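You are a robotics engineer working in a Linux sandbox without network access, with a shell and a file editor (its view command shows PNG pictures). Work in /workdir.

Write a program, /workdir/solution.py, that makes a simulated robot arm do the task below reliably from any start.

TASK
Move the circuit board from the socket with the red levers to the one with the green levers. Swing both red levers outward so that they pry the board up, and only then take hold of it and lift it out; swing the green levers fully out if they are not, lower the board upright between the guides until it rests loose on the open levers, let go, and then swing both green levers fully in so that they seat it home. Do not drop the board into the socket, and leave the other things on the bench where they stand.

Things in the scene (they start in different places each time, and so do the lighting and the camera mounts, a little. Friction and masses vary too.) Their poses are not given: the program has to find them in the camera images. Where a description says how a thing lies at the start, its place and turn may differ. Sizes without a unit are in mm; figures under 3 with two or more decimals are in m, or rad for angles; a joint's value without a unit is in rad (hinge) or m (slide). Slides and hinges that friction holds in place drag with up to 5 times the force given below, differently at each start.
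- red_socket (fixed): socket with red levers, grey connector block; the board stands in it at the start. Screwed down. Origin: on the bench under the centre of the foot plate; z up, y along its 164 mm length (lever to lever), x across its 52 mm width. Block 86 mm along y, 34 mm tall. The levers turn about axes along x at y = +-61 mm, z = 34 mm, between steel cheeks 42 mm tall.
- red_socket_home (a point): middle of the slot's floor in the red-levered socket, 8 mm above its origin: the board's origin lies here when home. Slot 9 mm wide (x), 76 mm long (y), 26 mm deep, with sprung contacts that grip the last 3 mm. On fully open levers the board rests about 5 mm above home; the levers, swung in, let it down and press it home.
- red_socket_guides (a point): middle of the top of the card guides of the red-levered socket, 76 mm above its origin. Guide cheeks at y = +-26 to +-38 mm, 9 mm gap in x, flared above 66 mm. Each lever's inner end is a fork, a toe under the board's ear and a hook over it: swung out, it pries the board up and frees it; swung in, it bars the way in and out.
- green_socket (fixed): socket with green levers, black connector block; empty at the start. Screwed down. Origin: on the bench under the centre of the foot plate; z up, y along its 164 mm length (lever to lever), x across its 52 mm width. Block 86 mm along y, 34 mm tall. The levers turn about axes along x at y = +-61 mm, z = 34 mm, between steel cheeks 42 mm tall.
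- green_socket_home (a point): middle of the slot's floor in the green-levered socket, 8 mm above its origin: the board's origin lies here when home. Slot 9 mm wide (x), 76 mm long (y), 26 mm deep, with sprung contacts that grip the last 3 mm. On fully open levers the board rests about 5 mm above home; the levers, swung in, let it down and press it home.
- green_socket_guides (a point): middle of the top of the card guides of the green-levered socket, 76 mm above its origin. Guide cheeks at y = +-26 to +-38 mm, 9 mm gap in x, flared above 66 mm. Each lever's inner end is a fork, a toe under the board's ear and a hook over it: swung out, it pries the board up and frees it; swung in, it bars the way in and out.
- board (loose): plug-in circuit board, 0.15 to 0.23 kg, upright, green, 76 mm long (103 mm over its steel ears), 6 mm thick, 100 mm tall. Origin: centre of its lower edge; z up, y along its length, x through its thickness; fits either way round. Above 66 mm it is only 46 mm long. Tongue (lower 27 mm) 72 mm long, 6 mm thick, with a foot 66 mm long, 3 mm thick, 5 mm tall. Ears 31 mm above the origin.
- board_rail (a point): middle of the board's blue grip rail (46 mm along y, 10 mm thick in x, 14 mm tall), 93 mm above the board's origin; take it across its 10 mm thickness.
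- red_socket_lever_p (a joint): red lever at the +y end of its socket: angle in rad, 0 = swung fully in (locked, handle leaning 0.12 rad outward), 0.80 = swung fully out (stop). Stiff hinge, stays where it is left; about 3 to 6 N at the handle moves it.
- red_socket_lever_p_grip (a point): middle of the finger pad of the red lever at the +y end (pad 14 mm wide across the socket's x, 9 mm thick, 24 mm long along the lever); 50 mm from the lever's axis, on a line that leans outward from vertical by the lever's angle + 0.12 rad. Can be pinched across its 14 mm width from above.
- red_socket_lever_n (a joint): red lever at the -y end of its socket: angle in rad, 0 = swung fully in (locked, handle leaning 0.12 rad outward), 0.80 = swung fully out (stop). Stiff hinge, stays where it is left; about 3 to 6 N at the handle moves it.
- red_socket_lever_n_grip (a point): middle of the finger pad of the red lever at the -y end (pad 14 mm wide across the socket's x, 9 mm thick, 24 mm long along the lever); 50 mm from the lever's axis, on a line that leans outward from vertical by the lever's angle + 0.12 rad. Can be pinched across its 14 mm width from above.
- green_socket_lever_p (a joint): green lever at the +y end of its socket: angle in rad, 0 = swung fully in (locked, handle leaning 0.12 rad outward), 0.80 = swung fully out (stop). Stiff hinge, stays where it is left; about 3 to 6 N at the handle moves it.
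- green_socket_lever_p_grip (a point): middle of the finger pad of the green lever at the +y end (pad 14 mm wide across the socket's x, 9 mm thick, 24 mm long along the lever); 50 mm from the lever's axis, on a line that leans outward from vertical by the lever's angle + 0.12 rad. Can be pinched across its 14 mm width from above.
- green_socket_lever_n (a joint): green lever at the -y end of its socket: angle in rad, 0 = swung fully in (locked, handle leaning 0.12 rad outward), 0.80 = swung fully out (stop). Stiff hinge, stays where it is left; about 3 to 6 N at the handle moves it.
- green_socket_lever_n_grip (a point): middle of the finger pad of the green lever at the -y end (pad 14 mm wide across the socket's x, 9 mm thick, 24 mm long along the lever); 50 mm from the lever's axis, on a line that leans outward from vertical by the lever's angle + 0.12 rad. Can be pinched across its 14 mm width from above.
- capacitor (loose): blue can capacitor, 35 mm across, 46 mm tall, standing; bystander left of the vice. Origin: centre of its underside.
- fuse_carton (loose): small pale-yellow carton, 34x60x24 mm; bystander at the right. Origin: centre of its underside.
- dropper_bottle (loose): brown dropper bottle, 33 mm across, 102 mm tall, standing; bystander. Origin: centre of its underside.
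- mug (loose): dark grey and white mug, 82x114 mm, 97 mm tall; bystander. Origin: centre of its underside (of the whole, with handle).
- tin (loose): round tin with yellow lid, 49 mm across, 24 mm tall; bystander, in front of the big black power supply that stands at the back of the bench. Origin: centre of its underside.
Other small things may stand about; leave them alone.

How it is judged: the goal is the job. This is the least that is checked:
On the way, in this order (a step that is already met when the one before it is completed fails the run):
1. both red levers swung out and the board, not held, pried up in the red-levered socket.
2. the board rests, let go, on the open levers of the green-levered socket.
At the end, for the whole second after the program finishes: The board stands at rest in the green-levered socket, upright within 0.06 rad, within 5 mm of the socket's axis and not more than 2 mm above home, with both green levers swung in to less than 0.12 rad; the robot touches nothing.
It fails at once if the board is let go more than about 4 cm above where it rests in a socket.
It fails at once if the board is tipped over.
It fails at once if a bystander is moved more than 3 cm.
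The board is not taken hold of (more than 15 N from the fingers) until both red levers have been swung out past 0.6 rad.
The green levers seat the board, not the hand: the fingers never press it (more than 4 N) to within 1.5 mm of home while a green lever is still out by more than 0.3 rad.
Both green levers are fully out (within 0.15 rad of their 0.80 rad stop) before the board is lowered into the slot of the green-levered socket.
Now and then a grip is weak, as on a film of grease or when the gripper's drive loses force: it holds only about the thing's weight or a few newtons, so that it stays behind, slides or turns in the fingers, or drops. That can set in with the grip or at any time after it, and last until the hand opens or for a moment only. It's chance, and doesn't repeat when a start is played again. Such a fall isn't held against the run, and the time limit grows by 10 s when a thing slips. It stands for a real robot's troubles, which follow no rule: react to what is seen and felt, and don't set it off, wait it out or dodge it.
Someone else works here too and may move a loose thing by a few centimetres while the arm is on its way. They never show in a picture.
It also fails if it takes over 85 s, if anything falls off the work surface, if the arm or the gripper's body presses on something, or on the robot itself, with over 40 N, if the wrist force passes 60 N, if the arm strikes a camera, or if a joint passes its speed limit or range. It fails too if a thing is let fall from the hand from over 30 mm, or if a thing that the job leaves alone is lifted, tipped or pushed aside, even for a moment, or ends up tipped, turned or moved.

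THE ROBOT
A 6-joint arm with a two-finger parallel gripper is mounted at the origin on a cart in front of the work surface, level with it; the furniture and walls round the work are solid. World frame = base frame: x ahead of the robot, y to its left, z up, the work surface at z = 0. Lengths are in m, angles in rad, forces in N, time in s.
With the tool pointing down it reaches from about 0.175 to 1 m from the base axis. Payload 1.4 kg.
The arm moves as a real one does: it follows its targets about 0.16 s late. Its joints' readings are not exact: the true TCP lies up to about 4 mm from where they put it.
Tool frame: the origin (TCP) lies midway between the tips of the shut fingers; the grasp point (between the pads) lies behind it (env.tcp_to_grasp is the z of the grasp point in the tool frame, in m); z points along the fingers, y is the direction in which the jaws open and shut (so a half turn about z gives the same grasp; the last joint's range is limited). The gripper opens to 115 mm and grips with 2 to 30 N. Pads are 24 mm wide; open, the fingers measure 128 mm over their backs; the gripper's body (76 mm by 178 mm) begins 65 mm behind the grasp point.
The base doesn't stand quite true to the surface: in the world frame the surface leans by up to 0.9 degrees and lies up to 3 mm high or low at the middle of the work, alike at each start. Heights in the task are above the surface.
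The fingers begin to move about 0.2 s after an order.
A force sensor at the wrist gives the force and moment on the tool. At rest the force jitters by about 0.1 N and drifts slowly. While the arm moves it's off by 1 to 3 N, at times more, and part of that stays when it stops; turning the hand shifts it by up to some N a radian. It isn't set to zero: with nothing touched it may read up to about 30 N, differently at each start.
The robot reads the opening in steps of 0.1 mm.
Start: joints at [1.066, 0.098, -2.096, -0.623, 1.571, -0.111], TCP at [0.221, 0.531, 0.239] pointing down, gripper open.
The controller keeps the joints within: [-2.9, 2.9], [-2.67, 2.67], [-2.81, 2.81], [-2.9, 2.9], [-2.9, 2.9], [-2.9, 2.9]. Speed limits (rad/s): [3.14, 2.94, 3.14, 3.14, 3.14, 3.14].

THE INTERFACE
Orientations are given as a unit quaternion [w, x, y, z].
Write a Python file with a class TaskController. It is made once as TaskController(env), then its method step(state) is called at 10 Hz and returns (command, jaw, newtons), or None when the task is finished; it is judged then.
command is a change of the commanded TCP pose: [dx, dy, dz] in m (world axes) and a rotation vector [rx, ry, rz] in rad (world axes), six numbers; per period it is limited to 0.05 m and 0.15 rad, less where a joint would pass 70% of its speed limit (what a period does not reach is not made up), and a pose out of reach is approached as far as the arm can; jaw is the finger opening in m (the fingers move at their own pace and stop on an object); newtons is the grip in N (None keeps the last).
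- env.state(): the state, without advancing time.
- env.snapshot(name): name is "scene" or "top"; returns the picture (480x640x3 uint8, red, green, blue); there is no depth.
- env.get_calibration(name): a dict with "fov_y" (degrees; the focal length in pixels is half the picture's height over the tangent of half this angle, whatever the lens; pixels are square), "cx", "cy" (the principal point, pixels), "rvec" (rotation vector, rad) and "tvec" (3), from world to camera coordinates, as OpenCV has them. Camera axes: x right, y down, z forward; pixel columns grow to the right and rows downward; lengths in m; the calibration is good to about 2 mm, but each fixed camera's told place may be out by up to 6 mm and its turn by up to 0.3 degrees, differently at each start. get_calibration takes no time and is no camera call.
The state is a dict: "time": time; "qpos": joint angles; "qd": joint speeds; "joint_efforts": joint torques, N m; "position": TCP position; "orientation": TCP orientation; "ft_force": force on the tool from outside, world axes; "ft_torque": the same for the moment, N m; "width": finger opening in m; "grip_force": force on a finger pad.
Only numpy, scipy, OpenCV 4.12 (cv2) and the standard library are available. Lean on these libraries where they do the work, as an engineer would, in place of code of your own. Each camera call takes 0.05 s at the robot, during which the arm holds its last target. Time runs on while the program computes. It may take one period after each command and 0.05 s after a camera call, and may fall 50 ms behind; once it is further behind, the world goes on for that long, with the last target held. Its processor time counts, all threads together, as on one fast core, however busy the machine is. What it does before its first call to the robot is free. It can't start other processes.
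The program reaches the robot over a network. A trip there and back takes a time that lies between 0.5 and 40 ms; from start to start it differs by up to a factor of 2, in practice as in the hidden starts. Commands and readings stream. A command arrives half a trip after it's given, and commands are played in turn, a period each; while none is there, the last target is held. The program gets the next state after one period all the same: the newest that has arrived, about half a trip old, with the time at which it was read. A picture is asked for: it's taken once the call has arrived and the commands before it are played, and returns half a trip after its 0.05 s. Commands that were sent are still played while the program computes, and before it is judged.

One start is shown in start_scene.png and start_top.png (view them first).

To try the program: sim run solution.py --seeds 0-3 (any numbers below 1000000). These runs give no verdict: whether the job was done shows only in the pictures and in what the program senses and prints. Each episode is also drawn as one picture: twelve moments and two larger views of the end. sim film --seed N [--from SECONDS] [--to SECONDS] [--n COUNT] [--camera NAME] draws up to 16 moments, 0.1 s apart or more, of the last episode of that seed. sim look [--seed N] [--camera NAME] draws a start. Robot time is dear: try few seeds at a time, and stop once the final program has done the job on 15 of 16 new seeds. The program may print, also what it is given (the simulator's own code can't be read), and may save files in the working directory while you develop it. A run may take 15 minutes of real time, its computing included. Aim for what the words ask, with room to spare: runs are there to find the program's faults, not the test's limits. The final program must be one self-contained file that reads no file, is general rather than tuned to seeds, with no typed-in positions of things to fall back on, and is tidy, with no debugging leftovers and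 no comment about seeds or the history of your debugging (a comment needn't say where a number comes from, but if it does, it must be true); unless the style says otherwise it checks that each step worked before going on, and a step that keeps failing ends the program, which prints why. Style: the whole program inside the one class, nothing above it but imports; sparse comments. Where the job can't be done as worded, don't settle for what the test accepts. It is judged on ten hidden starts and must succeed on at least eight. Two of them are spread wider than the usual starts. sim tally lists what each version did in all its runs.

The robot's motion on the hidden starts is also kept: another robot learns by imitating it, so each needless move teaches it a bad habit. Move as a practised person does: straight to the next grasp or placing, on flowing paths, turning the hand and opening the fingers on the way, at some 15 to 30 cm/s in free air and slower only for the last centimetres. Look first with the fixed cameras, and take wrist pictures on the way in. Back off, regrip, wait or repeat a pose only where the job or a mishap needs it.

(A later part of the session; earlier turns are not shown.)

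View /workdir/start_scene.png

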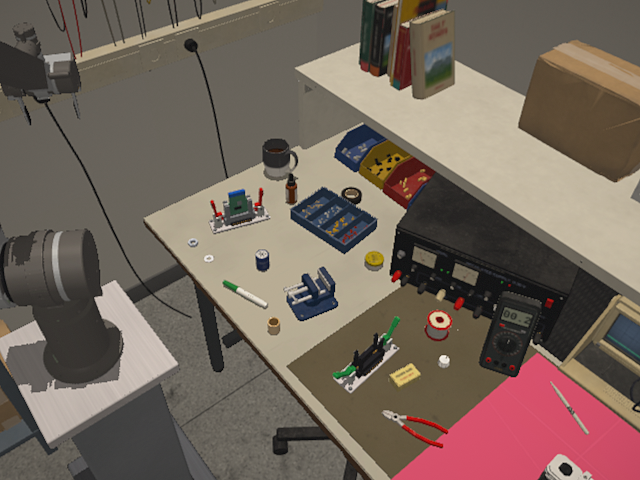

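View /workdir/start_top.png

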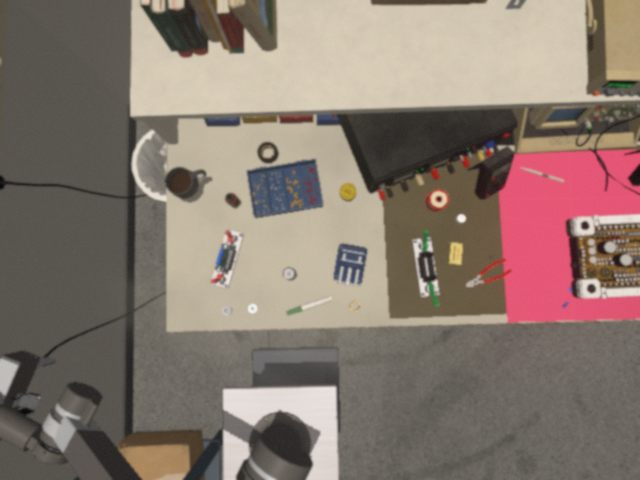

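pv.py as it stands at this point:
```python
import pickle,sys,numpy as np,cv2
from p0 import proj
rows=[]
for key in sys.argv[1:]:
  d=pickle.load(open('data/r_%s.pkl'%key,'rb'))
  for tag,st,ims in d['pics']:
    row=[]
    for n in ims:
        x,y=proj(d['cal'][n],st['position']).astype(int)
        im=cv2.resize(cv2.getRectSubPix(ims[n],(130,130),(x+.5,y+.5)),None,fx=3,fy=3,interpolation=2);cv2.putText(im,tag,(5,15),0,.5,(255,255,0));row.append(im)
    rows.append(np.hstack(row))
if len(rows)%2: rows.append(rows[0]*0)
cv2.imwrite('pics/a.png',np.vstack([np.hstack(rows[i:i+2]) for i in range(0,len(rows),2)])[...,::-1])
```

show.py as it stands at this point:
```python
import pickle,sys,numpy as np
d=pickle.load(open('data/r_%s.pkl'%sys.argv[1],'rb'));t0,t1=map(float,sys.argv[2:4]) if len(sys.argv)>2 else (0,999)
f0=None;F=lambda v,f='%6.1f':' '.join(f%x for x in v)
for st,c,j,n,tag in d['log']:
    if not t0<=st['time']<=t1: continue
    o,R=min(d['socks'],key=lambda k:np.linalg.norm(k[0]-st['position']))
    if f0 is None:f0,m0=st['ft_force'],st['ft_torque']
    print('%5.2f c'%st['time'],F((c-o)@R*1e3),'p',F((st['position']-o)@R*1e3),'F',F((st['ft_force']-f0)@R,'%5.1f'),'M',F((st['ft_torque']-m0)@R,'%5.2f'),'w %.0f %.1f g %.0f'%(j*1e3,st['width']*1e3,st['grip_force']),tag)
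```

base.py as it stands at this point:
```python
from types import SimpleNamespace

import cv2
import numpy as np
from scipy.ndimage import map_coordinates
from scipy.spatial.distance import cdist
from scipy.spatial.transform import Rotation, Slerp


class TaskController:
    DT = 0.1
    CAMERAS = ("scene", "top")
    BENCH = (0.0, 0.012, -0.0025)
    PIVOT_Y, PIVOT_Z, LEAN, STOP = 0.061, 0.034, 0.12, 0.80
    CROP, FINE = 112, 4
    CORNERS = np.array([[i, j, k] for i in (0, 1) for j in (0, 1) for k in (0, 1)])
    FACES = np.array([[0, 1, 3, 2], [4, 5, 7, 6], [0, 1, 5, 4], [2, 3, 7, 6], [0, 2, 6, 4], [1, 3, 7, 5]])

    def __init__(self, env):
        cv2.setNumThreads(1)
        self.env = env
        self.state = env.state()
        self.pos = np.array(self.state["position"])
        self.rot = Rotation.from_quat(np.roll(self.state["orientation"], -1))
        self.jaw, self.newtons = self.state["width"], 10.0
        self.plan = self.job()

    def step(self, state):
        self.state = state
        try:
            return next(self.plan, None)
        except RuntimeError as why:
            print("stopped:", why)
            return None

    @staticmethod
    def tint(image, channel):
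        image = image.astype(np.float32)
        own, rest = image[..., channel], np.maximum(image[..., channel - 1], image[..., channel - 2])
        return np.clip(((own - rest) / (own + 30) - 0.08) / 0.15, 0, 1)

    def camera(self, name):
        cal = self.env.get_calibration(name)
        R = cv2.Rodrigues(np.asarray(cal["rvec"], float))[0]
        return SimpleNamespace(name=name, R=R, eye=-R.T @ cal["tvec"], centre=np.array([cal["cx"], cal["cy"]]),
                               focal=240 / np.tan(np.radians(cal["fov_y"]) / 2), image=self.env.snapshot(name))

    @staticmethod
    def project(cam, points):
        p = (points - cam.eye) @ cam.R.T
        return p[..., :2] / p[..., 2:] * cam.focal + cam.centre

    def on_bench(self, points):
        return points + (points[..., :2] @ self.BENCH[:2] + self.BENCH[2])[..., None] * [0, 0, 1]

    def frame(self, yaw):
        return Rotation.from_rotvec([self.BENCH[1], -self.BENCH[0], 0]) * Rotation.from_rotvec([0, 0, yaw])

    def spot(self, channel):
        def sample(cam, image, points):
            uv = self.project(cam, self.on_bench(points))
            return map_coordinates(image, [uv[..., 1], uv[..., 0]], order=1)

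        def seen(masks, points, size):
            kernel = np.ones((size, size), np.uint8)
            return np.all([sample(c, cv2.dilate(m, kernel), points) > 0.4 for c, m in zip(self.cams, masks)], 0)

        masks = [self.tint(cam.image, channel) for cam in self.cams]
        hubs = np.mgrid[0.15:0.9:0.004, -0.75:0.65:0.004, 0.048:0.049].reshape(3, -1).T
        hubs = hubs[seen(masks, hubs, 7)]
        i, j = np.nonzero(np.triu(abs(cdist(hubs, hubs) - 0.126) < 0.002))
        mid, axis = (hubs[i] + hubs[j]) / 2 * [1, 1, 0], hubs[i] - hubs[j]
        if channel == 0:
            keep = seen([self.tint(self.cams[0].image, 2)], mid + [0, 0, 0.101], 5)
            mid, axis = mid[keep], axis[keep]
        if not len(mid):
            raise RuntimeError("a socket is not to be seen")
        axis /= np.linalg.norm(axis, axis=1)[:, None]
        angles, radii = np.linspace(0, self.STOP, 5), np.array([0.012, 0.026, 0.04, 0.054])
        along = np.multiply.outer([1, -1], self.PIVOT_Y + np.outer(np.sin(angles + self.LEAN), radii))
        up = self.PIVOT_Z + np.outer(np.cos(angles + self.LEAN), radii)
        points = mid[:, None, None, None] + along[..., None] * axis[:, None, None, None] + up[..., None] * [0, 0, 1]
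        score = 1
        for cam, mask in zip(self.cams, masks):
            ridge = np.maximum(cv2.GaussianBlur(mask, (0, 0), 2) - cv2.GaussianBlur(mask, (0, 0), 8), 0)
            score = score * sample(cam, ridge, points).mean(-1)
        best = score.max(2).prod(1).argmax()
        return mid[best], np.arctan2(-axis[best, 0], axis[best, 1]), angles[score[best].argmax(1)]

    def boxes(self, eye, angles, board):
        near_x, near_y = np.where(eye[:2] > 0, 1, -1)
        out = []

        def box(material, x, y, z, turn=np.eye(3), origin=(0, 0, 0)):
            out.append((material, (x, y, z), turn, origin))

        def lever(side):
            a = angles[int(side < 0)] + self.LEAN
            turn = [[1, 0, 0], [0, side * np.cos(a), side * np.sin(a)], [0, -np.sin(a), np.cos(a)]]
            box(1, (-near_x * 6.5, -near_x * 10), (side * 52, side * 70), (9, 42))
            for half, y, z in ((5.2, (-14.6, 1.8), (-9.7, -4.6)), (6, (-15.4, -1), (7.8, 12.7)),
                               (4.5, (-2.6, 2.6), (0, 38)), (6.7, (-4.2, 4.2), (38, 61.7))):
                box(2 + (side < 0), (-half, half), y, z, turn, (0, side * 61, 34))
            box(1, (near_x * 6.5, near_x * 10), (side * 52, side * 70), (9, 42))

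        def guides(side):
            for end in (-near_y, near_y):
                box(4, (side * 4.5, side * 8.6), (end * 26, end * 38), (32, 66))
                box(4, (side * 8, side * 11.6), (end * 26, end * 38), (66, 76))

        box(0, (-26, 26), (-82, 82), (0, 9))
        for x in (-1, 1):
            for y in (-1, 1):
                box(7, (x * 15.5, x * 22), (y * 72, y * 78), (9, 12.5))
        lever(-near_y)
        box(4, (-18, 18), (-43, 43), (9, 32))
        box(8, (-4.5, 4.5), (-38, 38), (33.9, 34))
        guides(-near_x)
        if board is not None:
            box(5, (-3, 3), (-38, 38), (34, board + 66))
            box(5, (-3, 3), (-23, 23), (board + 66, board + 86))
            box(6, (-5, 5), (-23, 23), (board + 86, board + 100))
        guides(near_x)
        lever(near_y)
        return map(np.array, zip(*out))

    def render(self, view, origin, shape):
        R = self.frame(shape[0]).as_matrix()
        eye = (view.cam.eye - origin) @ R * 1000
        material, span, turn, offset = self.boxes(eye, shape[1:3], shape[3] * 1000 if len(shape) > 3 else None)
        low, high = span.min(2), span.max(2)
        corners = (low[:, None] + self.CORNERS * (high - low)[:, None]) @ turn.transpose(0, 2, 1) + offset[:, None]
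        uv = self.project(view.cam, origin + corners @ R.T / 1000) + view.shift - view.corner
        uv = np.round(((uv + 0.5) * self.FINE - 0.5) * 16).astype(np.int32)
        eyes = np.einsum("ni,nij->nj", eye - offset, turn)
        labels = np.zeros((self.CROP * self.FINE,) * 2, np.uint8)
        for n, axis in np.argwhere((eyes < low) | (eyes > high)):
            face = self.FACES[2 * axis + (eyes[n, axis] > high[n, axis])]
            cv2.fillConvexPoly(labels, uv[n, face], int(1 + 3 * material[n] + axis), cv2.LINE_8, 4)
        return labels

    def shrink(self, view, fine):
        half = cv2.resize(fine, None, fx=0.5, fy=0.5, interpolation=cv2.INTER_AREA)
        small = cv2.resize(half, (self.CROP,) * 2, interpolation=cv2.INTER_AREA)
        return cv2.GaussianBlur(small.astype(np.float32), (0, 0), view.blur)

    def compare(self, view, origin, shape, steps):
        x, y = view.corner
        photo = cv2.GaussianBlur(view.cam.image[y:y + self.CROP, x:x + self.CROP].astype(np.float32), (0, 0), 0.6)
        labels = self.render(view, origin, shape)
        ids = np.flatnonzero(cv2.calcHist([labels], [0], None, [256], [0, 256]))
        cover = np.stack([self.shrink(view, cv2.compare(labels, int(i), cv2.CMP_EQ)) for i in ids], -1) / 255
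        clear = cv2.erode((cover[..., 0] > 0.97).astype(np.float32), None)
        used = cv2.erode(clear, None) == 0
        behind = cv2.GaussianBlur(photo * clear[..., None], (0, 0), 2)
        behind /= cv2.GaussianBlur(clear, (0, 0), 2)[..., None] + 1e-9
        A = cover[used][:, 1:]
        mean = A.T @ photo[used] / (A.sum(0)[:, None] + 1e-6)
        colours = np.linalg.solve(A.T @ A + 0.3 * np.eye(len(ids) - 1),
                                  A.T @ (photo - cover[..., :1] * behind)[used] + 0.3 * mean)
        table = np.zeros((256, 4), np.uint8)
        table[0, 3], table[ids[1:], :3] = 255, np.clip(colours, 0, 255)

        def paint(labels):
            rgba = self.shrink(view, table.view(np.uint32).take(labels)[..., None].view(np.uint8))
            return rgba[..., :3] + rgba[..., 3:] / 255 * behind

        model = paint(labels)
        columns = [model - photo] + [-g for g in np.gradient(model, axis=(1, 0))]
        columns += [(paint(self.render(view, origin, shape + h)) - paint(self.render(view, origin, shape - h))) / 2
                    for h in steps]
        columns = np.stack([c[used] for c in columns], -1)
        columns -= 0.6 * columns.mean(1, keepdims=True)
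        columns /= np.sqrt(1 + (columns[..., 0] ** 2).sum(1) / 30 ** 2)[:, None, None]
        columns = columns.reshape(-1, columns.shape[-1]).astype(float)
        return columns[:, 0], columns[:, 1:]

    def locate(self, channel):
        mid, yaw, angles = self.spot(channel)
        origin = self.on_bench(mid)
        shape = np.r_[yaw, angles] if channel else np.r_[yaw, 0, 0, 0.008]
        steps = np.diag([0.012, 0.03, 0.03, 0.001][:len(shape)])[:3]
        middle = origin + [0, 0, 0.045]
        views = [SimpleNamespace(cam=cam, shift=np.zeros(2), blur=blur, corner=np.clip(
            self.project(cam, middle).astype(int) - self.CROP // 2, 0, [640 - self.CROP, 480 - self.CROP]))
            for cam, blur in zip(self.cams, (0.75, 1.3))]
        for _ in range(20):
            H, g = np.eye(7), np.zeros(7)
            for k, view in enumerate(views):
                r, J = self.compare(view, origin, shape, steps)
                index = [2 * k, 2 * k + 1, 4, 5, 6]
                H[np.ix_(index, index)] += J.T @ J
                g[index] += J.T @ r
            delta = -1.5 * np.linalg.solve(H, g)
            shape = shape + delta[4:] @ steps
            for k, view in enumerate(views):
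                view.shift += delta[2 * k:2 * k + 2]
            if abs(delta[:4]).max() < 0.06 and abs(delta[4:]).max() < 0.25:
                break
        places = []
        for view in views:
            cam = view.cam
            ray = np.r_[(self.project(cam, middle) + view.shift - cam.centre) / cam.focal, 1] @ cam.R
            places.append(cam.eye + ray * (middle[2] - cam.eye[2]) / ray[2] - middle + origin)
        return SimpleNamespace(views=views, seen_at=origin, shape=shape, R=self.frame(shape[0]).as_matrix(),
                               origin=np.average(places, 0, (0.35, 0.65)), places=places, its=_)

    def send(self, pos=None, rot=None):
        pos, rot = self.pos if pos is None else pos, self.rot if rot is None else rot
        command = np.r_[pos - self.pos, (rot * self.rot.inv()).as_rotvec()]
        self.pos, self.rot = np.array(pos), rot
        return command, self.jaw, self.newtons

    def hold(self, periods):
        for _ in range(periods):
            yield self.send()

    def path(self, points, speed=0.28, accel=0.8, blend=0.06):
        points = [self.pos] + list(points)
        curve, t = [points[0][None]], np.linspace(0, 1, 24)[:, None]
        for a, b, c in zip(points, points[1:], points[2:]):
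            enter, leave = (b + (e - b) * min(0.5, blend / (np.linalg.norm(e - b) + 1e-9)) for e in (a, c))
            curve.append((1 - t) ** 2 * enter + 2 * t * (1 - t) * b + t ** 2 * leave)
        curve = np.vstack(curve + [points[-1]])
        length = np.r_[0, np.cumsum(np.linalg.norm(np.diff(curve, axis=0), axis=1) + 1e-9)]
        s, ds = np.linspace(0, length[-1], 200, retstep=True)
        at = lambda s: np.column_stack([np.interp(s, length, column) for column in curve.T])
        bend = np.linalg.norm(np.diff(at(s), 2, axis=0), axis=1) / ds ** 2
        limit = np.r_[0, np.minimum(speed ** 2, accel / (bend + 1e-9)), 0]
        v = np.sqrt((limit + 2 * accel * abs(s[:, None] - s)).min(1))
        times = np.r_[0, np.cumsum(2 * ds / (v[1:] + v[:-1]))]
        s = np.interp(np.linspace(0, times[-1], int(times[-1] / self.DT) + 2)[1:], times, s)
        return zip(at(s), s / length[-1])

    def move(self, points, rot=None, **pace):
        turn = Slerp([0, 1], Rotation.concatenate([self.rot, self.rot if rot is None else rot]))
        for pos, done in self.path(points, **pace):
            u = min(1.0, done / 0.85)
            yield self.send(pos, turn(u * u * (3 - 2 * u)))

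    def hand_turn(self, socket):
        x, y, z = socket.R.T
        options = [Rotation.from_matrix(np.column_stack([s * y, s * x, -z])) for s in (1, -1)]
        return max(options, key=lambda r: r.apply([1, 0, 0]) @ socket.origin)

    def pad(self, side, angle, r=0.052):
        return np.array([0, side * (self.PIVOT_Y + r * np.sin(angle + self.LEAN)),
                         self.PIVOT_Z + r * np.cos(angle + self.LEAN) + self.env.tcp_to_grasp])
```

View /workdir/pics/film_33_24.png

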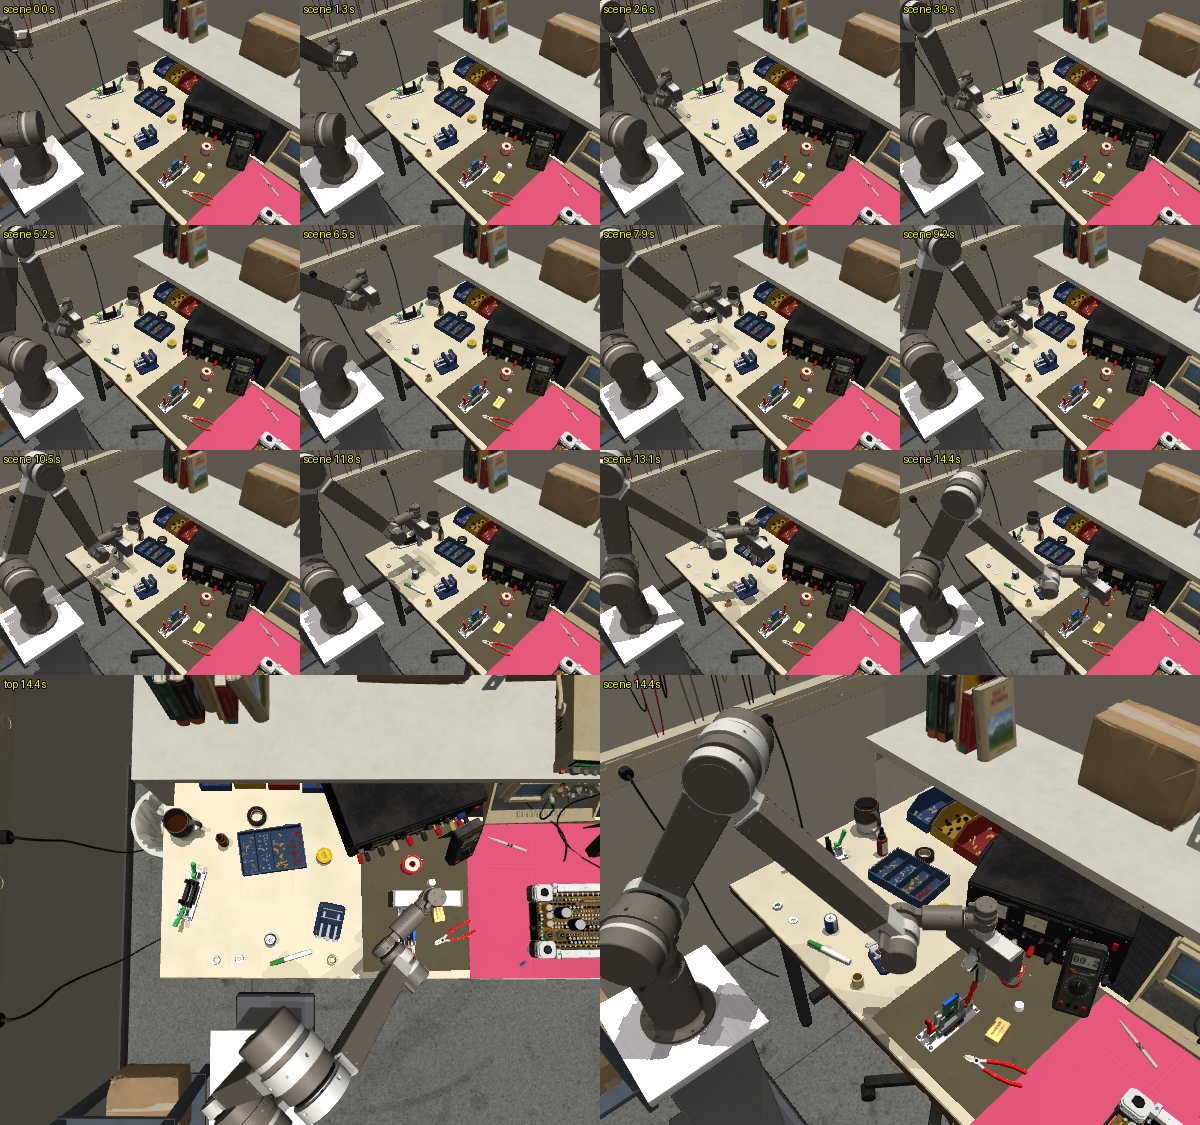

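```bash
cd /workdir; sed -i 's/BENCH = (0.0, 0.012, -0.0025)/BENCH = (0.0088, 0.0088, -0.0058)/' base.py; cat > job1.py <<'E'

    @staticmethod
    def world(socket, point):
        return socket.origin + socket.R @ point

    def local(self, socket):
        return (self.state["position"] - socket.origin) @ socket.R

    def pinch(self, socket, thickness):
        self.zero = np.array(self.state["ft_force"])
        self.jaw, self.newtons = 0.0, 4.0
        for _ in range(12):
            if self.state["grip_force"] > 2: break
            if self.state["width"] > .036: self.zero = np.array(self.state["ft_force"])
            yield self.send()
        gap = (self.state["width"] - thickness) / 2
        side = np.sign((self.state["ft_force"] - self.zero) @ socket.R[:, 0])
        if gap > 0.0005:
            yield from self.move([self.pos + side * gap * socket.R[:, 0]])
            yield from self.hold(1)

    def swing(self, socket, side, start, end):
        yield from self.pinch(socket, 0.014)
        way, angle, rate = np.sign(end - start), start, 0.0
        give = (self.pos - socket.origin) @ socket.R - self.pad(side, start)
        across = []
        while way * (angle - end) < 0.3:
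            force = (self.state["ft_force"] - self.zero) @ socket.R
            arm = self.local(socket) - give - self.pad(side, 0, 0)
            now = np.arctan2(side * arm[1], arm[2])
            ahead = way * np.array([0, side * np.cos(now), -np.sin(now)])
            load = -force @ ahead
            if load > 20 and way*(now-self.LEAN-end)>-.15 or np.linalg.norm(force)>40: break
            give += 5e-5 * (force + load * ahead)
            across.append(self.local(socket)[0])
            self.newtons = float(np.clip(10 + 0.6 * load, 14, 30))
            rate = min(rate + 0.3, np.clip(4 * way * (end - angle), 0.2, 0.9))
            angle += way * rate * self.DT
            self.tag='a %.2f L %.1f '%(now-self.LEAN,load)
            yield self.send(self.world(socket, self.pad(side, angle) + give))
        self.tag=''
        print('swing',side,round(start,2),round(now-self.LEAN,2),round(load,1),(give*1e3).round(1),round(np.mean(across)*1e3,1))
        socket.touches+=1
        shift=socket.R[:,0]*np.mean(across)/socket.touches
        for k in (self.red,self.green):
            if k is socket or not k.touches: k.origin=k.origin+shift
        self.jaw=.042
        yield from self.hold(1)
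        self.shot('rel')

    def job(self):
        self.cams=[self.camera(n) for n in self.CAMERAS]
        red,green=self.red,self.green=self.locate(0),self.locate(1)
        red.touches=green.touches=0
        for k in (red,green): print(k.origin.round(4),k.shape.round(3),k.its)
        self.jaw=.05
        via=[]
        for k in (green,red):
            far=int(np.sign(k.R[:,1]@k.origin))
            for side in (far,-far):
                a=k.shape[1+(side<0)];p=self.pad(side,a)
                via+=[self.world(k,[0,p[1],.15] if side==far else [0,0,.08])]
                yield from self.move(via+[self.world(k,p)],self.hand_turn(k),blend=.04)
                yield from self.swing(k,side,a,.8);via=[]
            via=[np.r_[self.pos[:2],.15]]
        yield from self.move([self.world(red,[0,0,.0925])])
        yield from self.pinch(red,.0105)
        self.newtons=30
        yield from self.hold(2);self.shot('grasp');print('grasp',self.local(red).round(4))
        yield from self.move([self.world(red,[0,0,.205]),self.world(green,[0,0,.205]),self.world(green,[0,0,.165])],self.hand_turn(green),blend=.04,accel=.5)
        yield from self.hold(3);self.shot('hover');print('hover',self.local(green).round(4),self.state['width'])
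        f0=self.state['ft_force']
        for z in np.r_[np.arange(.165,.12,-.003),np.arange(.12,.085,-.0015)]:
            yield self.send(self.world(green,[0,0,z]))
            if (self.state['ft_force']-f0)[2]>5:break
        print('down',self.local(green).round(4))
        if self.local(green)[2]>.098: yield from self.hold(3);self.shot('stuck');return
        self.jaw=.042
        yield self.send(self.state['position']);yield from self.hold(2);self.shot('placed')
        far=int(np.sign(green.R[:,1]@green.origin))
        for side in (far,-far):
            yield from self.move([self.world(green,self.pad(side,.8))])
            yield from self.swing(green,side,.8,0)
        yield from self.move([self.pos+[0,0,.06]]);yield from self.hold(2);self.shot('end')
E
python3 - <<'E'
s=open('/workdir/base.py').read()
s=s.replace("return zip(at(s), s / length[-1])","return at(s), s").replace("""        for pos, done in self.path(points, **pace):
            u = min(1.0, done / 0.85)
""","""        places, covered = self.path(points, **pace)
        for pos, u in zip(places, np.clip((covered / covered[-1] - 0.15) / 0.7, 0, 1)):
""")
open('/workdir/base.py','w').write(s)
E
cat base.py job1.py dev_tail.py > e3.py; sim run e3.py --seeds 4-7
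```

```text
seed 4: ran (43.5 s, 0.62 s of it while the program computed)
  peaks (forces smoothed over 0.04 s; joint_speed as a share of its limit): {'wrist_N': 33.39, 'joint_speed': 0.23}
  printed:
    [0.5739 0.2254 0.0013] [ 1.275 -0.009 -0.009  0.008] 4
    [ 0.4791 -0.3933 -0.005 ] [1.342 0.48  0.273] 3
    key 0.58565
    swing -1 0.27 0.87 24.5 [-1.9 -0.3  0.5] -3.6
    swing 1 0.48 0.79 22.5 [3.8 1.9 1.3] 0.6
    swing -1 -0.01 0.95 25.9 [-0.2 -0.7  1.8] 2.8
    swing 1 -0.01 0.91 13.3 [-2.7  3.1  2.5] 0.2
    grasp [-0.      0.0005  0.0926]
    hover [0.0006 0.     0.1654] 0.009869
    down [-0.0002 -0.0006  0.0934]
    swing -1 0.8 -0.12 22.0 [-1.8  1.3 -2.6] -0.3
    swing 1 0.8 -0.14 23.1 [ 1.5 -0.1  2. ] 0.5
seed 5: ran (42.28 s, 0.62 s of it while the program computed)
  peaks (forces smoothed over 0.04 s; joint_speed as a share of its limit): {'wrist_N': 32.97, 'joint_speed': 0.31}
  printed:
    [ 0.4816 -0.4249 -0.0053] [ 1.421 -0.005  0.002  0.008] 3
    [0.5874 0.2419 0.0015] [1.253 0.366 0.208] 2
    key 0.56938
    swing -1 0.21 0.89 24.2 [-3.7 -0.5  1.2] 0.0
    swing 1 0.37 0.78 21.2 [-2.2  1.5  0.8] 0.5
    swing -1 0.0 0.92 25.2 [-1.2 -0.6  1.6] -3.5
    swing 1 -0.0 0.87 20.5 [3.8 2.6 2.4] 1.0
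    grasp [0.0003 0.0004 0.0926]
    hover [-0.0003 -0.      0.1654] 0.009869
    down [ 0.0005 -0.0006  0.0921]
    swing -1 0.8 -0.11 14.9 [ 0.1  1.3 -2.3] -0.4
    swing 1 0.8 -0.14 22.9 [-0.6  0.2  3.1] 0.2
seed 6: ran (31.27 s, 0.66 s of it while the program computed)
  peaks (forces smoothed over 0.04 s; joint_speed as a share of its limit): {'wrist_N': 36.88, 'joint_speed': 0.25}
  printed:
    [4.805e-01 2.287e-01 4.000e-04] [ 1.485 -0.009 -0.009  0.008] 4
    [ 0.4521 -0.3633 -0.005 ] [1.455 0.689 0.419] 4
    key 0.55253
    swing -1 0.42 0.85 28.5 [-0.8 -0.3  0.4] -2.1
    swing 1 0.69 0.76 21.8 [4.2 1.3 1.2] 1.3
    swing -1 -0.01 0.93 25.6 [-3.1 -0.9  2.5] -0.9
    swing 1 -0.01 0.86 22.5 [-1.2  3.   2.5] 0.6
    grasp [0.0001 0.0005 0.0926]
    hover [0.0005 0.     0.1654] 0.009869
    down [-0.0003 -0.0005  0.1084]
seed 7: ran (41.17 s, 0.71 s of it while the program computed)
  peaks (forces smoothed over 0.04 s; joint_speed as a share of its limit): {'wrist_N': 31.37, 'joint_speed': 0.25}
  printed:
    [ 0.4877 -0.3402 -0.0045] [ 1.376e+00 -1.000e-03  1.000e-03  8.000e-03] 4
    [0.56   0.2564 0.0014] [1.796 0.226 0.592] 5
    key 0.55583
    swing -1 0.59 0.84 20.8 [-3.2  0.2 -0.2] -1.8
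    swing 1 0.23 0.85 19.1 [-0.2  3.9  2.7] 0.3
    swing -1 0.0 0.93 23.0 [ 0.6 -0.6  1.1] -1.2
    swing 1 -0.0 0.9 20.7 [3.1 2.7 2.6] 0.5
    grasp [0.0002 0.0005 0.0926]
    hover [-2.000e-04  1.000e-04  1.653e-01] 0.009869
    down [ 0.0002 -0.0008  0.0921]
    swing -1 0.8 -0.13 19.3 [ 0.3  1.1 -2.6] -0.4
    swing 1 0.8 -0.18 20.3 [-0.5  0.   2. ] 0.3
seed 4 drawn, picture: /workdir/pics/film_37_4.png
seed 5 drawn, picture: /workdir/pics/film_37_5.png
seed 6 drawn, picture: /workdir/pics/film_37_6.png
seed 7 drawn, picture: /workdir/pics/film_37_7.png
4 run
```

```bash
cd /workdir; python3 pv.py 0.58565; cp pics/a.png pics/b.png; python3 pv.py 0.56938; python3 show.py 0.58565 13.3 24 | cut -c1-130; python3 show.py 0.55253 29.5 32
```

```bash
cd /workdir; python3 show.py 0.58565 30 43
```

View /workdir/pics/a.png

View /workdir/pics/b.png

```text
13.34 c  335.3   40.8  152.7 p  268.3   55.2  154.1 F   0.0   0.0   0.0 M  0.00  0.00  0.00 w 42 42.0 g 0 move
13.44 c  362.0   35.2  152.4 p  295.0   49.4  154.0 F   0.2  -2.4   0.1 M  0.00 -0.01  0.00 w 42 42.0 g 0 move
13.54 c -236.6  -34.1  152.1 p -304.4  -24.4  153.7 F  -0.1  -2.3  -1.3 M -0.00  0.00 -0.00 w 42 42.0 g 0 move
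13.64 c -209.5  -37.9  151.9 p -277.5  -28.2  153.4 F   0.2  -1.1  -1.1 M -0.00 -0.01  0.00 w 42 42.0 g 0 move
13.74 c -182.5  -41.7  151.7 p -250.5  -32.0  153.2 F  -0.9  -1.5  -0.9 M  0.00 -0.01  0.00 w 42 42.0 g 0 move
13.84 c -155.4  -45.4  151.4 p -223.5  -35.8  152.9 F  -0.3  -2.5  -0.5 M  0.00 -0.00  0.01 w 42 42.0 g 0 move
13.94 c -128.4  -49.2  151.2 p -196.5  -39.6  152.7 F  -0.6  -1.7  -1.2 M -0.01 -0.00  0.01 w 42 42.0 g 0 move
14.04 c -101.3  -53.0  150.9 p -169.5  -43.4  152.4 F   1.1  -1.7  -0.8 M -0.00 -0.00  0.01 w 42 42.0 g 0 move
14.14 c  -74.2  -56.8  150.7 p -142.4  -47.3  152.2 F   0.8  -2.3  -0.9 M -0.00  0.00  0.01 w 42 42.0 g 0 move
14.24 c  -47.5  -60.5  150.4 p -115.4  -51.1  151.9 F  -0.6  -2.1  -0.8 M -0.00 -0.01  0.01 w 42 42.0 g 0 move
14.34 c  -26.7  -63.4  148.3 p  -88.4  -54.9  151.6 F  -1.0  -1.1  -1.5 M -0.00 -0.00  0.02 w 42 42.0 g 0 move
14.44 c  -13.0  -65.3  140.8 p  -61.8  -58.7  151.4 F  -0.9  -2.5   0.0 M -0.01 -0.02  0.01 w 42 42.0 g 0 move
14.54 c   -5.1  -66.4  127.8 p  -38.3  -62.4  150.2 F  -0.1  -1.5  -0.0 M -0.01 -0.03  0.01 w 42 42.0 g 0 move
14.64 c   -2.9  -66.7  108.5 p  -21.0  -64.8  145.3 F   0.4  -1.8  -0.4 M  0.00 -0.04  0.02 w 42 42.0 g 0 move
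14.74 c   -2.9  -66.7   89.4 p  -10.0  -66.3  134.9 F  -0.1  -1.7  -0.5 M -0.00 -0.03  0.01 w 42 42.0 g 0 move
14.84 c   -2.9  -66.7   78.1 p   -4.9  -66.9  118.7 F   0.3  -2.4  -0.4 M -0.00 -0.03  0.01 w 42 42.0 g 0 move
14.94 c   -2.9  -66.7   74.2 p   -3.6  -66.8   99.7 F  -0.0  -1.5  -1.5 M -0.01 -0.01  0.02 w 42 42.0 g 0 move
15.04 c   -2.9  -66.7   74.2 p   -3.9  -66.1   83.8 F  -0.5  -1.9  -1.3 M -0.01 -0.01  0.02 w 0 42.0 g 0 swing/pinch
15.14 c   -2.9  -66.7   74.2 p   -4.0  -65.9   75.7 F   0.1  -2.0  -1.9 M -0.01 -0.01  0.02 w 0 42.0 g 0 swing/pinch
15.24 c   -2.9  -66.7   74.2 p   -3.5  -66.3   74.7 F  -0.3  -1.9  -0.8 M -0.01 -0.00  0.02 w 0 42.0 g 0 swing/pinch
15.34 c   -2.9  -66.7   74.2 p   -3.2  -66.6   75.0 F  -0.2  -2.1  -0.7 M  0.00  0.00  0.01 w 0 32.1 g 0 swing/pinch
15.44 c   -1.2  -66.7   74.2 p   -2.4  -66.6   75.3 F   8.9  -6.0  -7.2 M -0.66 -1.54  0.02 w 0 17.4 g 4 swing/pinch/move
15.54 c   -1.2  -66.7   74.2 p   -1.2  -66.3   75.6 F   7.6  -4.9  -7.6 M -0.50 -1.40  0.02 w 0 15.0 g 4 swing/pinch/hold
15.64 c   -1.0  -68.3   73.7 p   -0.4  -66.2   75.8 F   4.6  -3.6  -6.6 M -0.26 -0.77  0.03 w 0 14.0 g 4 a -0.02 L -2.2 swing
15.74 c   -0.9  -71.3   73.2 p   -0.3  -66.3   75.7 F   1.8   1.4  -1.0 M  0.59 -0.28  0.03 w 0 13.9 g 14 a -0.02 L 3.3 swing
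15.84 c   -1.0  -75.9   72.4 p   -0.2  -66.7   75.6 F  -2.6   9.8   8.1 M  2.04  0.57 -0.00 w 0 13.9 g 14 a -0.01 L 12.6 swing
15.94 c   -1.2  -80.4   71.3 p    0.0  -68.6   75.3 F  -5.3  10.1   9.4 M  2.20  1.02 -0.04 w 0 13.9 g 18 a 0.02 L 13.3 swing
16.04 c   -1.5  -84.7   69.7 p    0.0  -72.1   74.5 F  -5.0  10.3   8.3 M  2.22  0.92 -0.03 w 0 13.9 g 18 a 0.09 L 13.9 swing
16.14 c   -1.7  -88.9   67.6 p   -0.0  -76.4   73.3 F  -3.9  10.2   7.8 M  2.24  0.77 -0.02 w 0 13.9 g 18 a 0.18 L 14.2 swing
16.24 c   -1.8  -92.8   65.1 p   -0.1  -80.8   71.9 F  -3.3  10.4   8.0 M  2.25  0.66  0.00 w 0 13.9 g 19 a 0.26 L 14.8 swing
16.34 c   -1.9  -96.4   62.2 p   -0.1  -85.0   70.2 F  -3.0  10.0   7.9 M  2.25  0.59  0.01 w 0 13.9 g 19 a 0.35 L 14.6 swing
16.44 c   -2.1  -99.1   59.7 p   -0.1  -89.2   68.1 F  -2.6   9.5   9.2 M  2.17  0.53  0.01 w 0 13.9 g 19 a 0.44 L 15.0 swing
16.54 c   -2.2 -100.7   58.1 p   -0.1  -93.2   65.8 F  -2.8   8.8   9.8 M  2.12  0.50  0.02 w 0 13.9 g 19 a 0.53 L 15.0 swing
16.64 c   -2.3 -101.6   57.1 p   -0.1  -96.6   63.4 F  -2.9   8.2  10.8 M  2.10  0.51  0.04 w 0 13.9 g 19 a 0.61 L 15.3 swing
16.74 c   -2.4 -102.3   56.4 p   -0.1  -99.0   61.6 F  -2.1   8.2  11.0 M  2.03  0.43  0.03 w 0 13.9 g 19 a 0.67 L 15.6 swing
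16.84 c   -2.5 -103.0   55.6 p   -0.1 -100.5   60.5 F  -1.9   8.5  11.3 M  2.01  0.39  0.03 w 0 13.9 g 19 a 0.70 L 16.0 swing
16.94 c   -2.6 -103.6   54.8 p   -0.1 -101.3   59.8 F  -1.7   8.3  11.4 M  2.01  0.34  0.04 w 0 13.9 g 20 a 0.72 L 15.9 swing
17.04 c   -2.6 -104.3   53.9 p   -0.1 -102.1   59.1 F  -1.4   8.1  11.5 M  1.98  0.32  0.03 w 0 13.9 g 20 a 0.74 L 15.9 swing
17.14 c   -2.7 -104.9   53.1 p   -0.1 -102.8   58.4 F  -1.4   8.1  11.5 M  1.95  0.30  0.04 w 0 13.9 g 20 a 0.76 L 15.8 swing
17.24 c   -2.7 -105.4   52.2 p   -0.1 -103.6   57.7 F  -1.4   7.4  11.6 M  1.91  0.29  0.04 w 0 13.9 g 20 a 0.78 L 15.6 swing
17.34 c   -2.8 -106.0   51.4 p   -0.1 -104.3   57.0 F  -1.1   7.5  11.7 M  1.86  0.27  0.03 w 0 13.9 g 19 a 0.80 L 15.7 swing
17.44 c   -2.8 -106.6   50.5 p   -0.1 -105.1   56.3 F  -1.1   7.1  11.7 M  1.82  0.25  0.04 w 0 13.9 g 19 a 0.81 L 15.5 swing
17.54 c   -2.8 -107.1   49.6 p   -0.1 -105.8   55.6 F  -1.1   7.1  12.2 M  1.81  0.26  0.03 w 0 13.9 g 19 a 0.83 L 15.9 swing
17.64 c   -2.9 -107.6   48.7 p   -0.1 -106.4   54.8 F  -1.4   6.9  12.3 M  1.79  0.27  0.04 w 0 13.9 g 20 a 0.85 L 15.8 swing
17.74 c   -2.9 -108.1   47.8 p   -0.1 -107.1   54.1 F  -1.1   6.3  12.5 M  1.72  0.26  0.04 w 0 13.9 g 19 a 0.87 L 15.7 swing
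17.84 c   -3.0 -108.5   46.8 p   -0.1 -107.8   53.3 F  -1.2   6.4  12.8 M  1.68  0.25  0.03 w 0 13.9 g 19 a 0.89 L 16.0 swing
17.94 c   -3.0 -109.0   45.9 p   -0.1 -108.4   52.6 F  -0.9   6.1  12.8 M  1.63  0.24  0.04 w 0 13.9 g 20 a 0.91 L 15.8 swing
18.04 c   -3.0 -109.4   45.0 p   -0.1 -109.1   51.8 F  -1.2   5.7  13.2 M  1.57  0.24  0.03 w 0 13.9 g 19 a 0.92 L 16.0 swing
18.14 c   -3.1 -109.8   44.0 p   -0.1 -109.7   51.0 F  -1.3   6.4  14.3 M  1.68  0.28  0.04 w 0 13.9 g 20 a 0.94 L 17.3 swing
18.24 c   -3.1 -109.8   44.0 p    0.0 -110.1   50.5 F  -4.2  11.9  21.1 M  2.66  0.80  0.10 w 42 13.9 g 20 swing/hold
18.34 c   -3.0 -106.3   45.1 p    0.1 -110.4   50.1 F  -6.0  15.7  26.0 M  3.35  1.16  0.10 w 42 13.9 g 20 move
18.55 c   -2.7  -95.8   48.6 p   -1.4 -110.3   47.4 F  -0.5  -1.8  -1.3 M -0.00  0.01  0.01 w 42 24.9 g 0 move
18.65 c   -2.2  -78.3   54.3 p   -2.5 -108.1   45.7 F  -0.2  -2.2  -0.9 M -0.04 -0.00  0.01 w 42 38.5 g 0 move
18.75 c   -1.6  -54.2   62.2 p   -3.5 -100.3   46.2 F  -0.2  -2.7  -1.0 M -0.05  0.00  0.02 w 42 41.6 g 0 move
18.85 c   -0.9  -29.6   70.1 p   -3.4  -85.4   50.7 F  -0.2  -2.6  -1.8 M -0.04  0.00  0.01 w 42 42.0 g 0 move
18.95 c   -0.5   -7.7   75.1 p   -2.6  -64.8   58.0 F  -0.5  -2.6  -1.0 M -0.03 -0.01  0.01 w 42 42.0 g 0 move
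19.05 c   -0.2   13.5   77.5 p   -1.8  -41.0   66.2 F  -0.0  -1.9  -1.0 M -0.01 -0.02  0.01 w 42 42.0 g 0 move
19.15 c   -0.1   33.8   77.1 p   -1.0  -18.1   73.2 F  -0.0  -2.4  -0.6 M -0.00 -0.01  0.01 w 42 42.0 g 0 move
19.25 c   -0.1   52.0   75.5 p   -0.4    3.2   77.4 F  -0.2  -1.6  -0.7 M -0.01 -0.01  0.01 w 42 42.0 g 0 move
19.35 c   -0.1   63.1   74.5 p   -0.2   23.8   78.4 F   0.3  -1.7   0.1 M  0.00 -0.01  0.01 w 42 42.0 g 0 move
19.45 c   -0.1   66.8   74.2 p   -0.4   43.1   77.2 F   0.1  -0.6  -1.2 M  0.02 -0.01  0.01 w 42 42.0 g 0 move
19.55 c   -0.1   66.8   74.2 p   -0.7   57.6   75.6 F  -0.0  -1.3  -1.1 M  0.04 -0.01  0.01 w 0 42.0 g 0 swing/pinch
19.65 c   -0.1   66.8   74.2 p   -0.4   64.4   74.9 F  -0.0  -1.5  -0.9 M  0.02 -0.01  0.01 w 0 42.0 g 0 swing/pinch
19.75 c   -0.1   66.8   74.2 p    0.1   65.7   74.9 F  -0.1  -1.8  -0.9 M  0.00 -0.01  0.02 w 0 42.0 g 0 swing/pinch
19.85 c   -0.1   66.8   74.2 p    0.3   65.6   75.1 F  -0.2  -2.0  -0.9 M -0.01 -0.01  0.02 w 0 32.1 g 0 swing/pinch
19.95 c   -0.1   66.8   74.2 p    0.2   65.8   75.0 F   0.0  -1.9  -0.9 M -0.00 -0.02  0.01 w 0 17.0 g 0 swing/pinch
20.05 c   -0.1   68.3   74.0 p   -0.0   65.8   74.9 F  -0.7  -2.7   0.4 M -0.13  0.16 -0.00 w 0 14.0 g 4 a -0.03 L 1.0 swing
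20.15 c   -0.2   71.4   73.5 p   -0.0   65.8   74.9 F  -0.7  -4.6  -0.2 M -0.46  0.15 -0.01 w 0 13.9 g 14 a -0.03 L 2.9 swing
20.25 c   -0.0   75.9   71.9 p   -0.1   66.0   75.0 F   2.5 -13.8  -9.3 M -2.09 -0.51  0.02 w 0 13.9 g 14 a -0.02 L 11.1 swing
20.35 c    0.1   80.2   69.8 p   -0.2   67.2   74.9 F   2.9 -17.2 -10.9 M -2.83 -0.55  0.02 w 0 13.9 g 17 a -0.00 L 14.2 swing
20.45 c    0.1   84.4   67.5 p   -0.1   69.7   74.5 F   0.8 -17.7  -5.9 M -2.91 -0.12  0.01 w 0 13.9 g 18 a 0.05 L 14.8 swing
20.55 c   -0.0   88.5   65.2 p    0.1   72.8   73.9 F  -3.5 -16.1   2.1 M -2.69  0.64 -0.02 w 0 13.9 g 19 a 0.10 L 14.6 swing
20.65 c   -0.3   92.4   62.7 p    0.3   76.1   72.9 F  -6.2 -13.9   7.5 M -2.38  1.24 -0.05 w 0 13.9 g 19 a 0.17 L 14.0 swing
20.75 c   -0.7   96.1   60.0 p    0.3   80.0   71.5 F  -7.0 -12.8   9.3 M -2.17  1.37 -0.07 w 0 13.9 g 18 a 0.24 L 13.9 swing
20.85 c   -1.1   99.0   57.9 p    0.4   83.7   69.8 F  -8.8  -9.6  15.0 M -1.66  1.66 -0.09 w 0 13.9 g 18 a 0.32 L 13.9 swing
20.95 c   -1.6  100.8   56.8 p    0.4   87.5   67.6 F  -8.8  -6.4  18.1 M -1.17  1.73 -0.11 w 0 13.9 g 18 a 0.40 L 13.5 swing
21.05 c   -1.9  102.0   56.3 p    0.3   91.4   65.0 F  -6.7  -6.7  15.8 M -1.15  1.28 -0.09 w 0 13.9 g 18 a 0.49 L 13.6 swing
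21.15 c   -2.1  102.8   55.7 p    0.2   93.9   63.3 F  -3.7  -9.4  12.1 M -1.62  0.71 -0.06 w 0 13.9 g 18 a 0.55 L 14.0 swing
21.25 c   -2.1  103.5   54.8 p    0.1   95.2   62.3 F  -1.4 -12.7   7.6 M -2.13  0.29 -0.03 w 0 13.9 g 18 a 0.58 L 13.8 swing
21.35 c   -2.2  104.0   53.9 p    0.0   96.0   61.8 F  -0.5 -13.7   6.3 M -2.28  0.13 -0.01 w 0 13.9 g 18 a 0.60 L 13.8 swing
21.45 c   -2.2  104.6   53.1 p    0.1   96.8   61.1 F  -1.3 -11.3   9.1 M -1.86  0.27 -0.03 w 0 13.9 g 18 a 0.62 L 13.8 swing
21.55 c   -2.3  105.4   52.4 p    0.1   97.8   60.2 F  -2.1  -8.0  12.1 M -1.33  0.44 -0.06 w 0 13.8 g 18 a 0.65 L 13.5 swing
21.65 c   -2.4  106.2   51.8 p    0.2   98.8   59.3 F  -2.2  -6.5  13.5 M -1.08  0.46 -0.04 w 0 13.8 g 18 a 0.68 L 13.6 swing
21.75 c   -2.5  107.0   51.1 p    0.1   99.7   58.5 F  -1.9  -6.8  13.0 M -1.14  0.39 -0.03 w 0 13.8 g 18 a 0.70 L 13.6 swing
21.85 c   -2.6  107.6   50.3 p    0.1  100.4   57.9 F  -1.4  -7.8  11.8 M -1.32  0.30 -0.02 w 0 13.8 g 18 a 0.72 L 13.4 swing
21.95 c   -2.6  108.3   49.5 p    0.1  101.0   57.3 F  -1.1  -8.4  11.2 M -1.39  0.21 -0.02 w 0 13.8 g 18 a 0.74 L 13.4 swing
22.05 c   -2.6  108.9   48.7 p    0.1  101.7   56.6 F  -0.5  -8.4  11.5 M -1.35  0.18 -0.02 w 0 13.8 g 18 a 0.75 L 13.8 swing
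22.15 c   -2.7  109.5   47.9 p    0.1  102.4   55.8 F  -0.7  -7.8  11.7 M -1.25  0.18 -0.01 w 0 13.8 g 18 a 0.78 L 13.6 swing
22.25 c   -2.7  110.1   47.1 p    0.1  103.2   54.9 F  -0.4  -7.0  12.2 M -1.11  0.18 -0.02 w 0 13.8 g 18 a 0.80 L 13.6 swing
22.35 c   -2.7  110.7   46.2 p    0.1  104.0   54.0 F  -0.6  -6.6  12.3 M -1.01  0.17 -0.02 w 0 13.8 g 18 a 0.82 L 13.5 swing
22.45 c   -2.7  111.3   45.4 p    0.1  104.7   53.1 F  -0.4  -5.9  12.3 M -0.94  0.16 -0.02 w 0 13.8 g 18 a 0.85 L 13.2 swing
22.55 c   -2.8  111.9   44.6 p    0.1  105.5   52.3 F  -0.8  -5.7  12.7 M -0.89  0.16 -0.02 w 0 13.8 g 18 a 0.87 L 13.5 swing
22.65 c   -2.8  112.4   43.7 p    0.1  106.1   51.4 F  -0.7  -5.3  12.5 M -0.85  0.14 -0.02 w 0 13.8 g 18 a 0.89 L 13.2 swing
22.75 c   -2.8  113.0   42.8 p    0.1  106.8   50.5 F  -0.6  -5.0  12.7 M -0.81  0.13 -0.01 w 0 13.8 g 18 a 0.91 L 13.3 swing
22.85 c   -2.8  113.0   42.8 p    0.2  107.2   49.9 F  -2.9  -3.4  17.8 M -0.57  0.52 -0.06 w 42 13.8 g 18 swing/hold
22.95 c   -2.7  109.4   44.4 p    0.4  107.3   49.7 F  -4.7  -2.4  22.5 M -0.38  0.86 -0.08 w 42 13.8 g 18 move
23.16 c   -2.5   98.7   49.1 p   -2.0  111.8   45.2 F  -0.1  -1.7  -0.9 M  0.00  0.00  0.01 w 42 24.9 g 0 move
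23.26 c   -2.0   80.8   57.0 p   -2.9  111.9   43.9 F  -0.2  -1.2  -0.7 M  0.04  0.00  0.01 w 42 38.5 g 0 move
23.36 c   -1.4   56.5   67.7 p   -3.1  105.0   45.8 F   0.5  -1.1  -1.2 M  0.04 -0.01  0.01 w 42 41.6 g 0 move
23.46 c   -0.8   32.2   78.3 p   -2.2   89.5   52.5 F  -0.2  -1.2  -1.2 M  0.03 -0.01  0.01 w 42 42.0 g 0 move
23.56 c   -0.4   14.3   86.2 p   -1.2   67.9   62.3 F   0.1  -1.5  -1.6 M  0.02 -0.00  0.01 w 42 42.0 g 0 move
23.66 c   -0.1    3.6   90.9 p   -0.2   43.7   73.4 F  -0.8  -1.8  -0.5 M -0.01  0.00 -0.00 w 42 42.0 g 0 move
23.76 c   -0.0    0.0   92.5 p    0.7   22.4   83.6 F  -0.3  -2.3  -0.6 M -0.04 -0.01  0.01 w 42 42.0 g 0 move
23.86 c   -0.0    0.0   92.5 p    1.2    7.8   90.9 F   0.0  -2.8  -0.6 M -0.04 -0.02  0.01 w 0 42.0 g 0 pinch
23.96 c   -0.0    0.0   92.5 p    0.8    1.5   93.3 F  -0.4  -2.3  -0.8 M -0.03 -0.01  0.01 w 0 42.0 g 0 pinch
29.55 c    0.0   -0.0  105.0 p   -0.3   -0.5  108.4 F   0.0   0.0   0.0 M  0.00  0.00  0.00 w 0 9.9 g 30 hold
29.65 c    0.0   -0.0  105.0 p   -0.8   -1.1  108.1 F   0.8   0.7   5.2 M  0.01 -0.20 -0.06 w 0 9.9 g 30 hold
29.75 c    0.0   -0.0  105.0 p   -1.1   -1.6  108.1 F   2.2   2.1   9.0 M  0.28 -0.48 -0.13 w 0 9.9 g 30 hold
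29.85 c    0.0   -0.0  105.0 p   -1.1   -1.6  108.1 F   2.1   2.2   8.5 M  0.27 -0.48 -0.14 w 0 9.9 g 30
```

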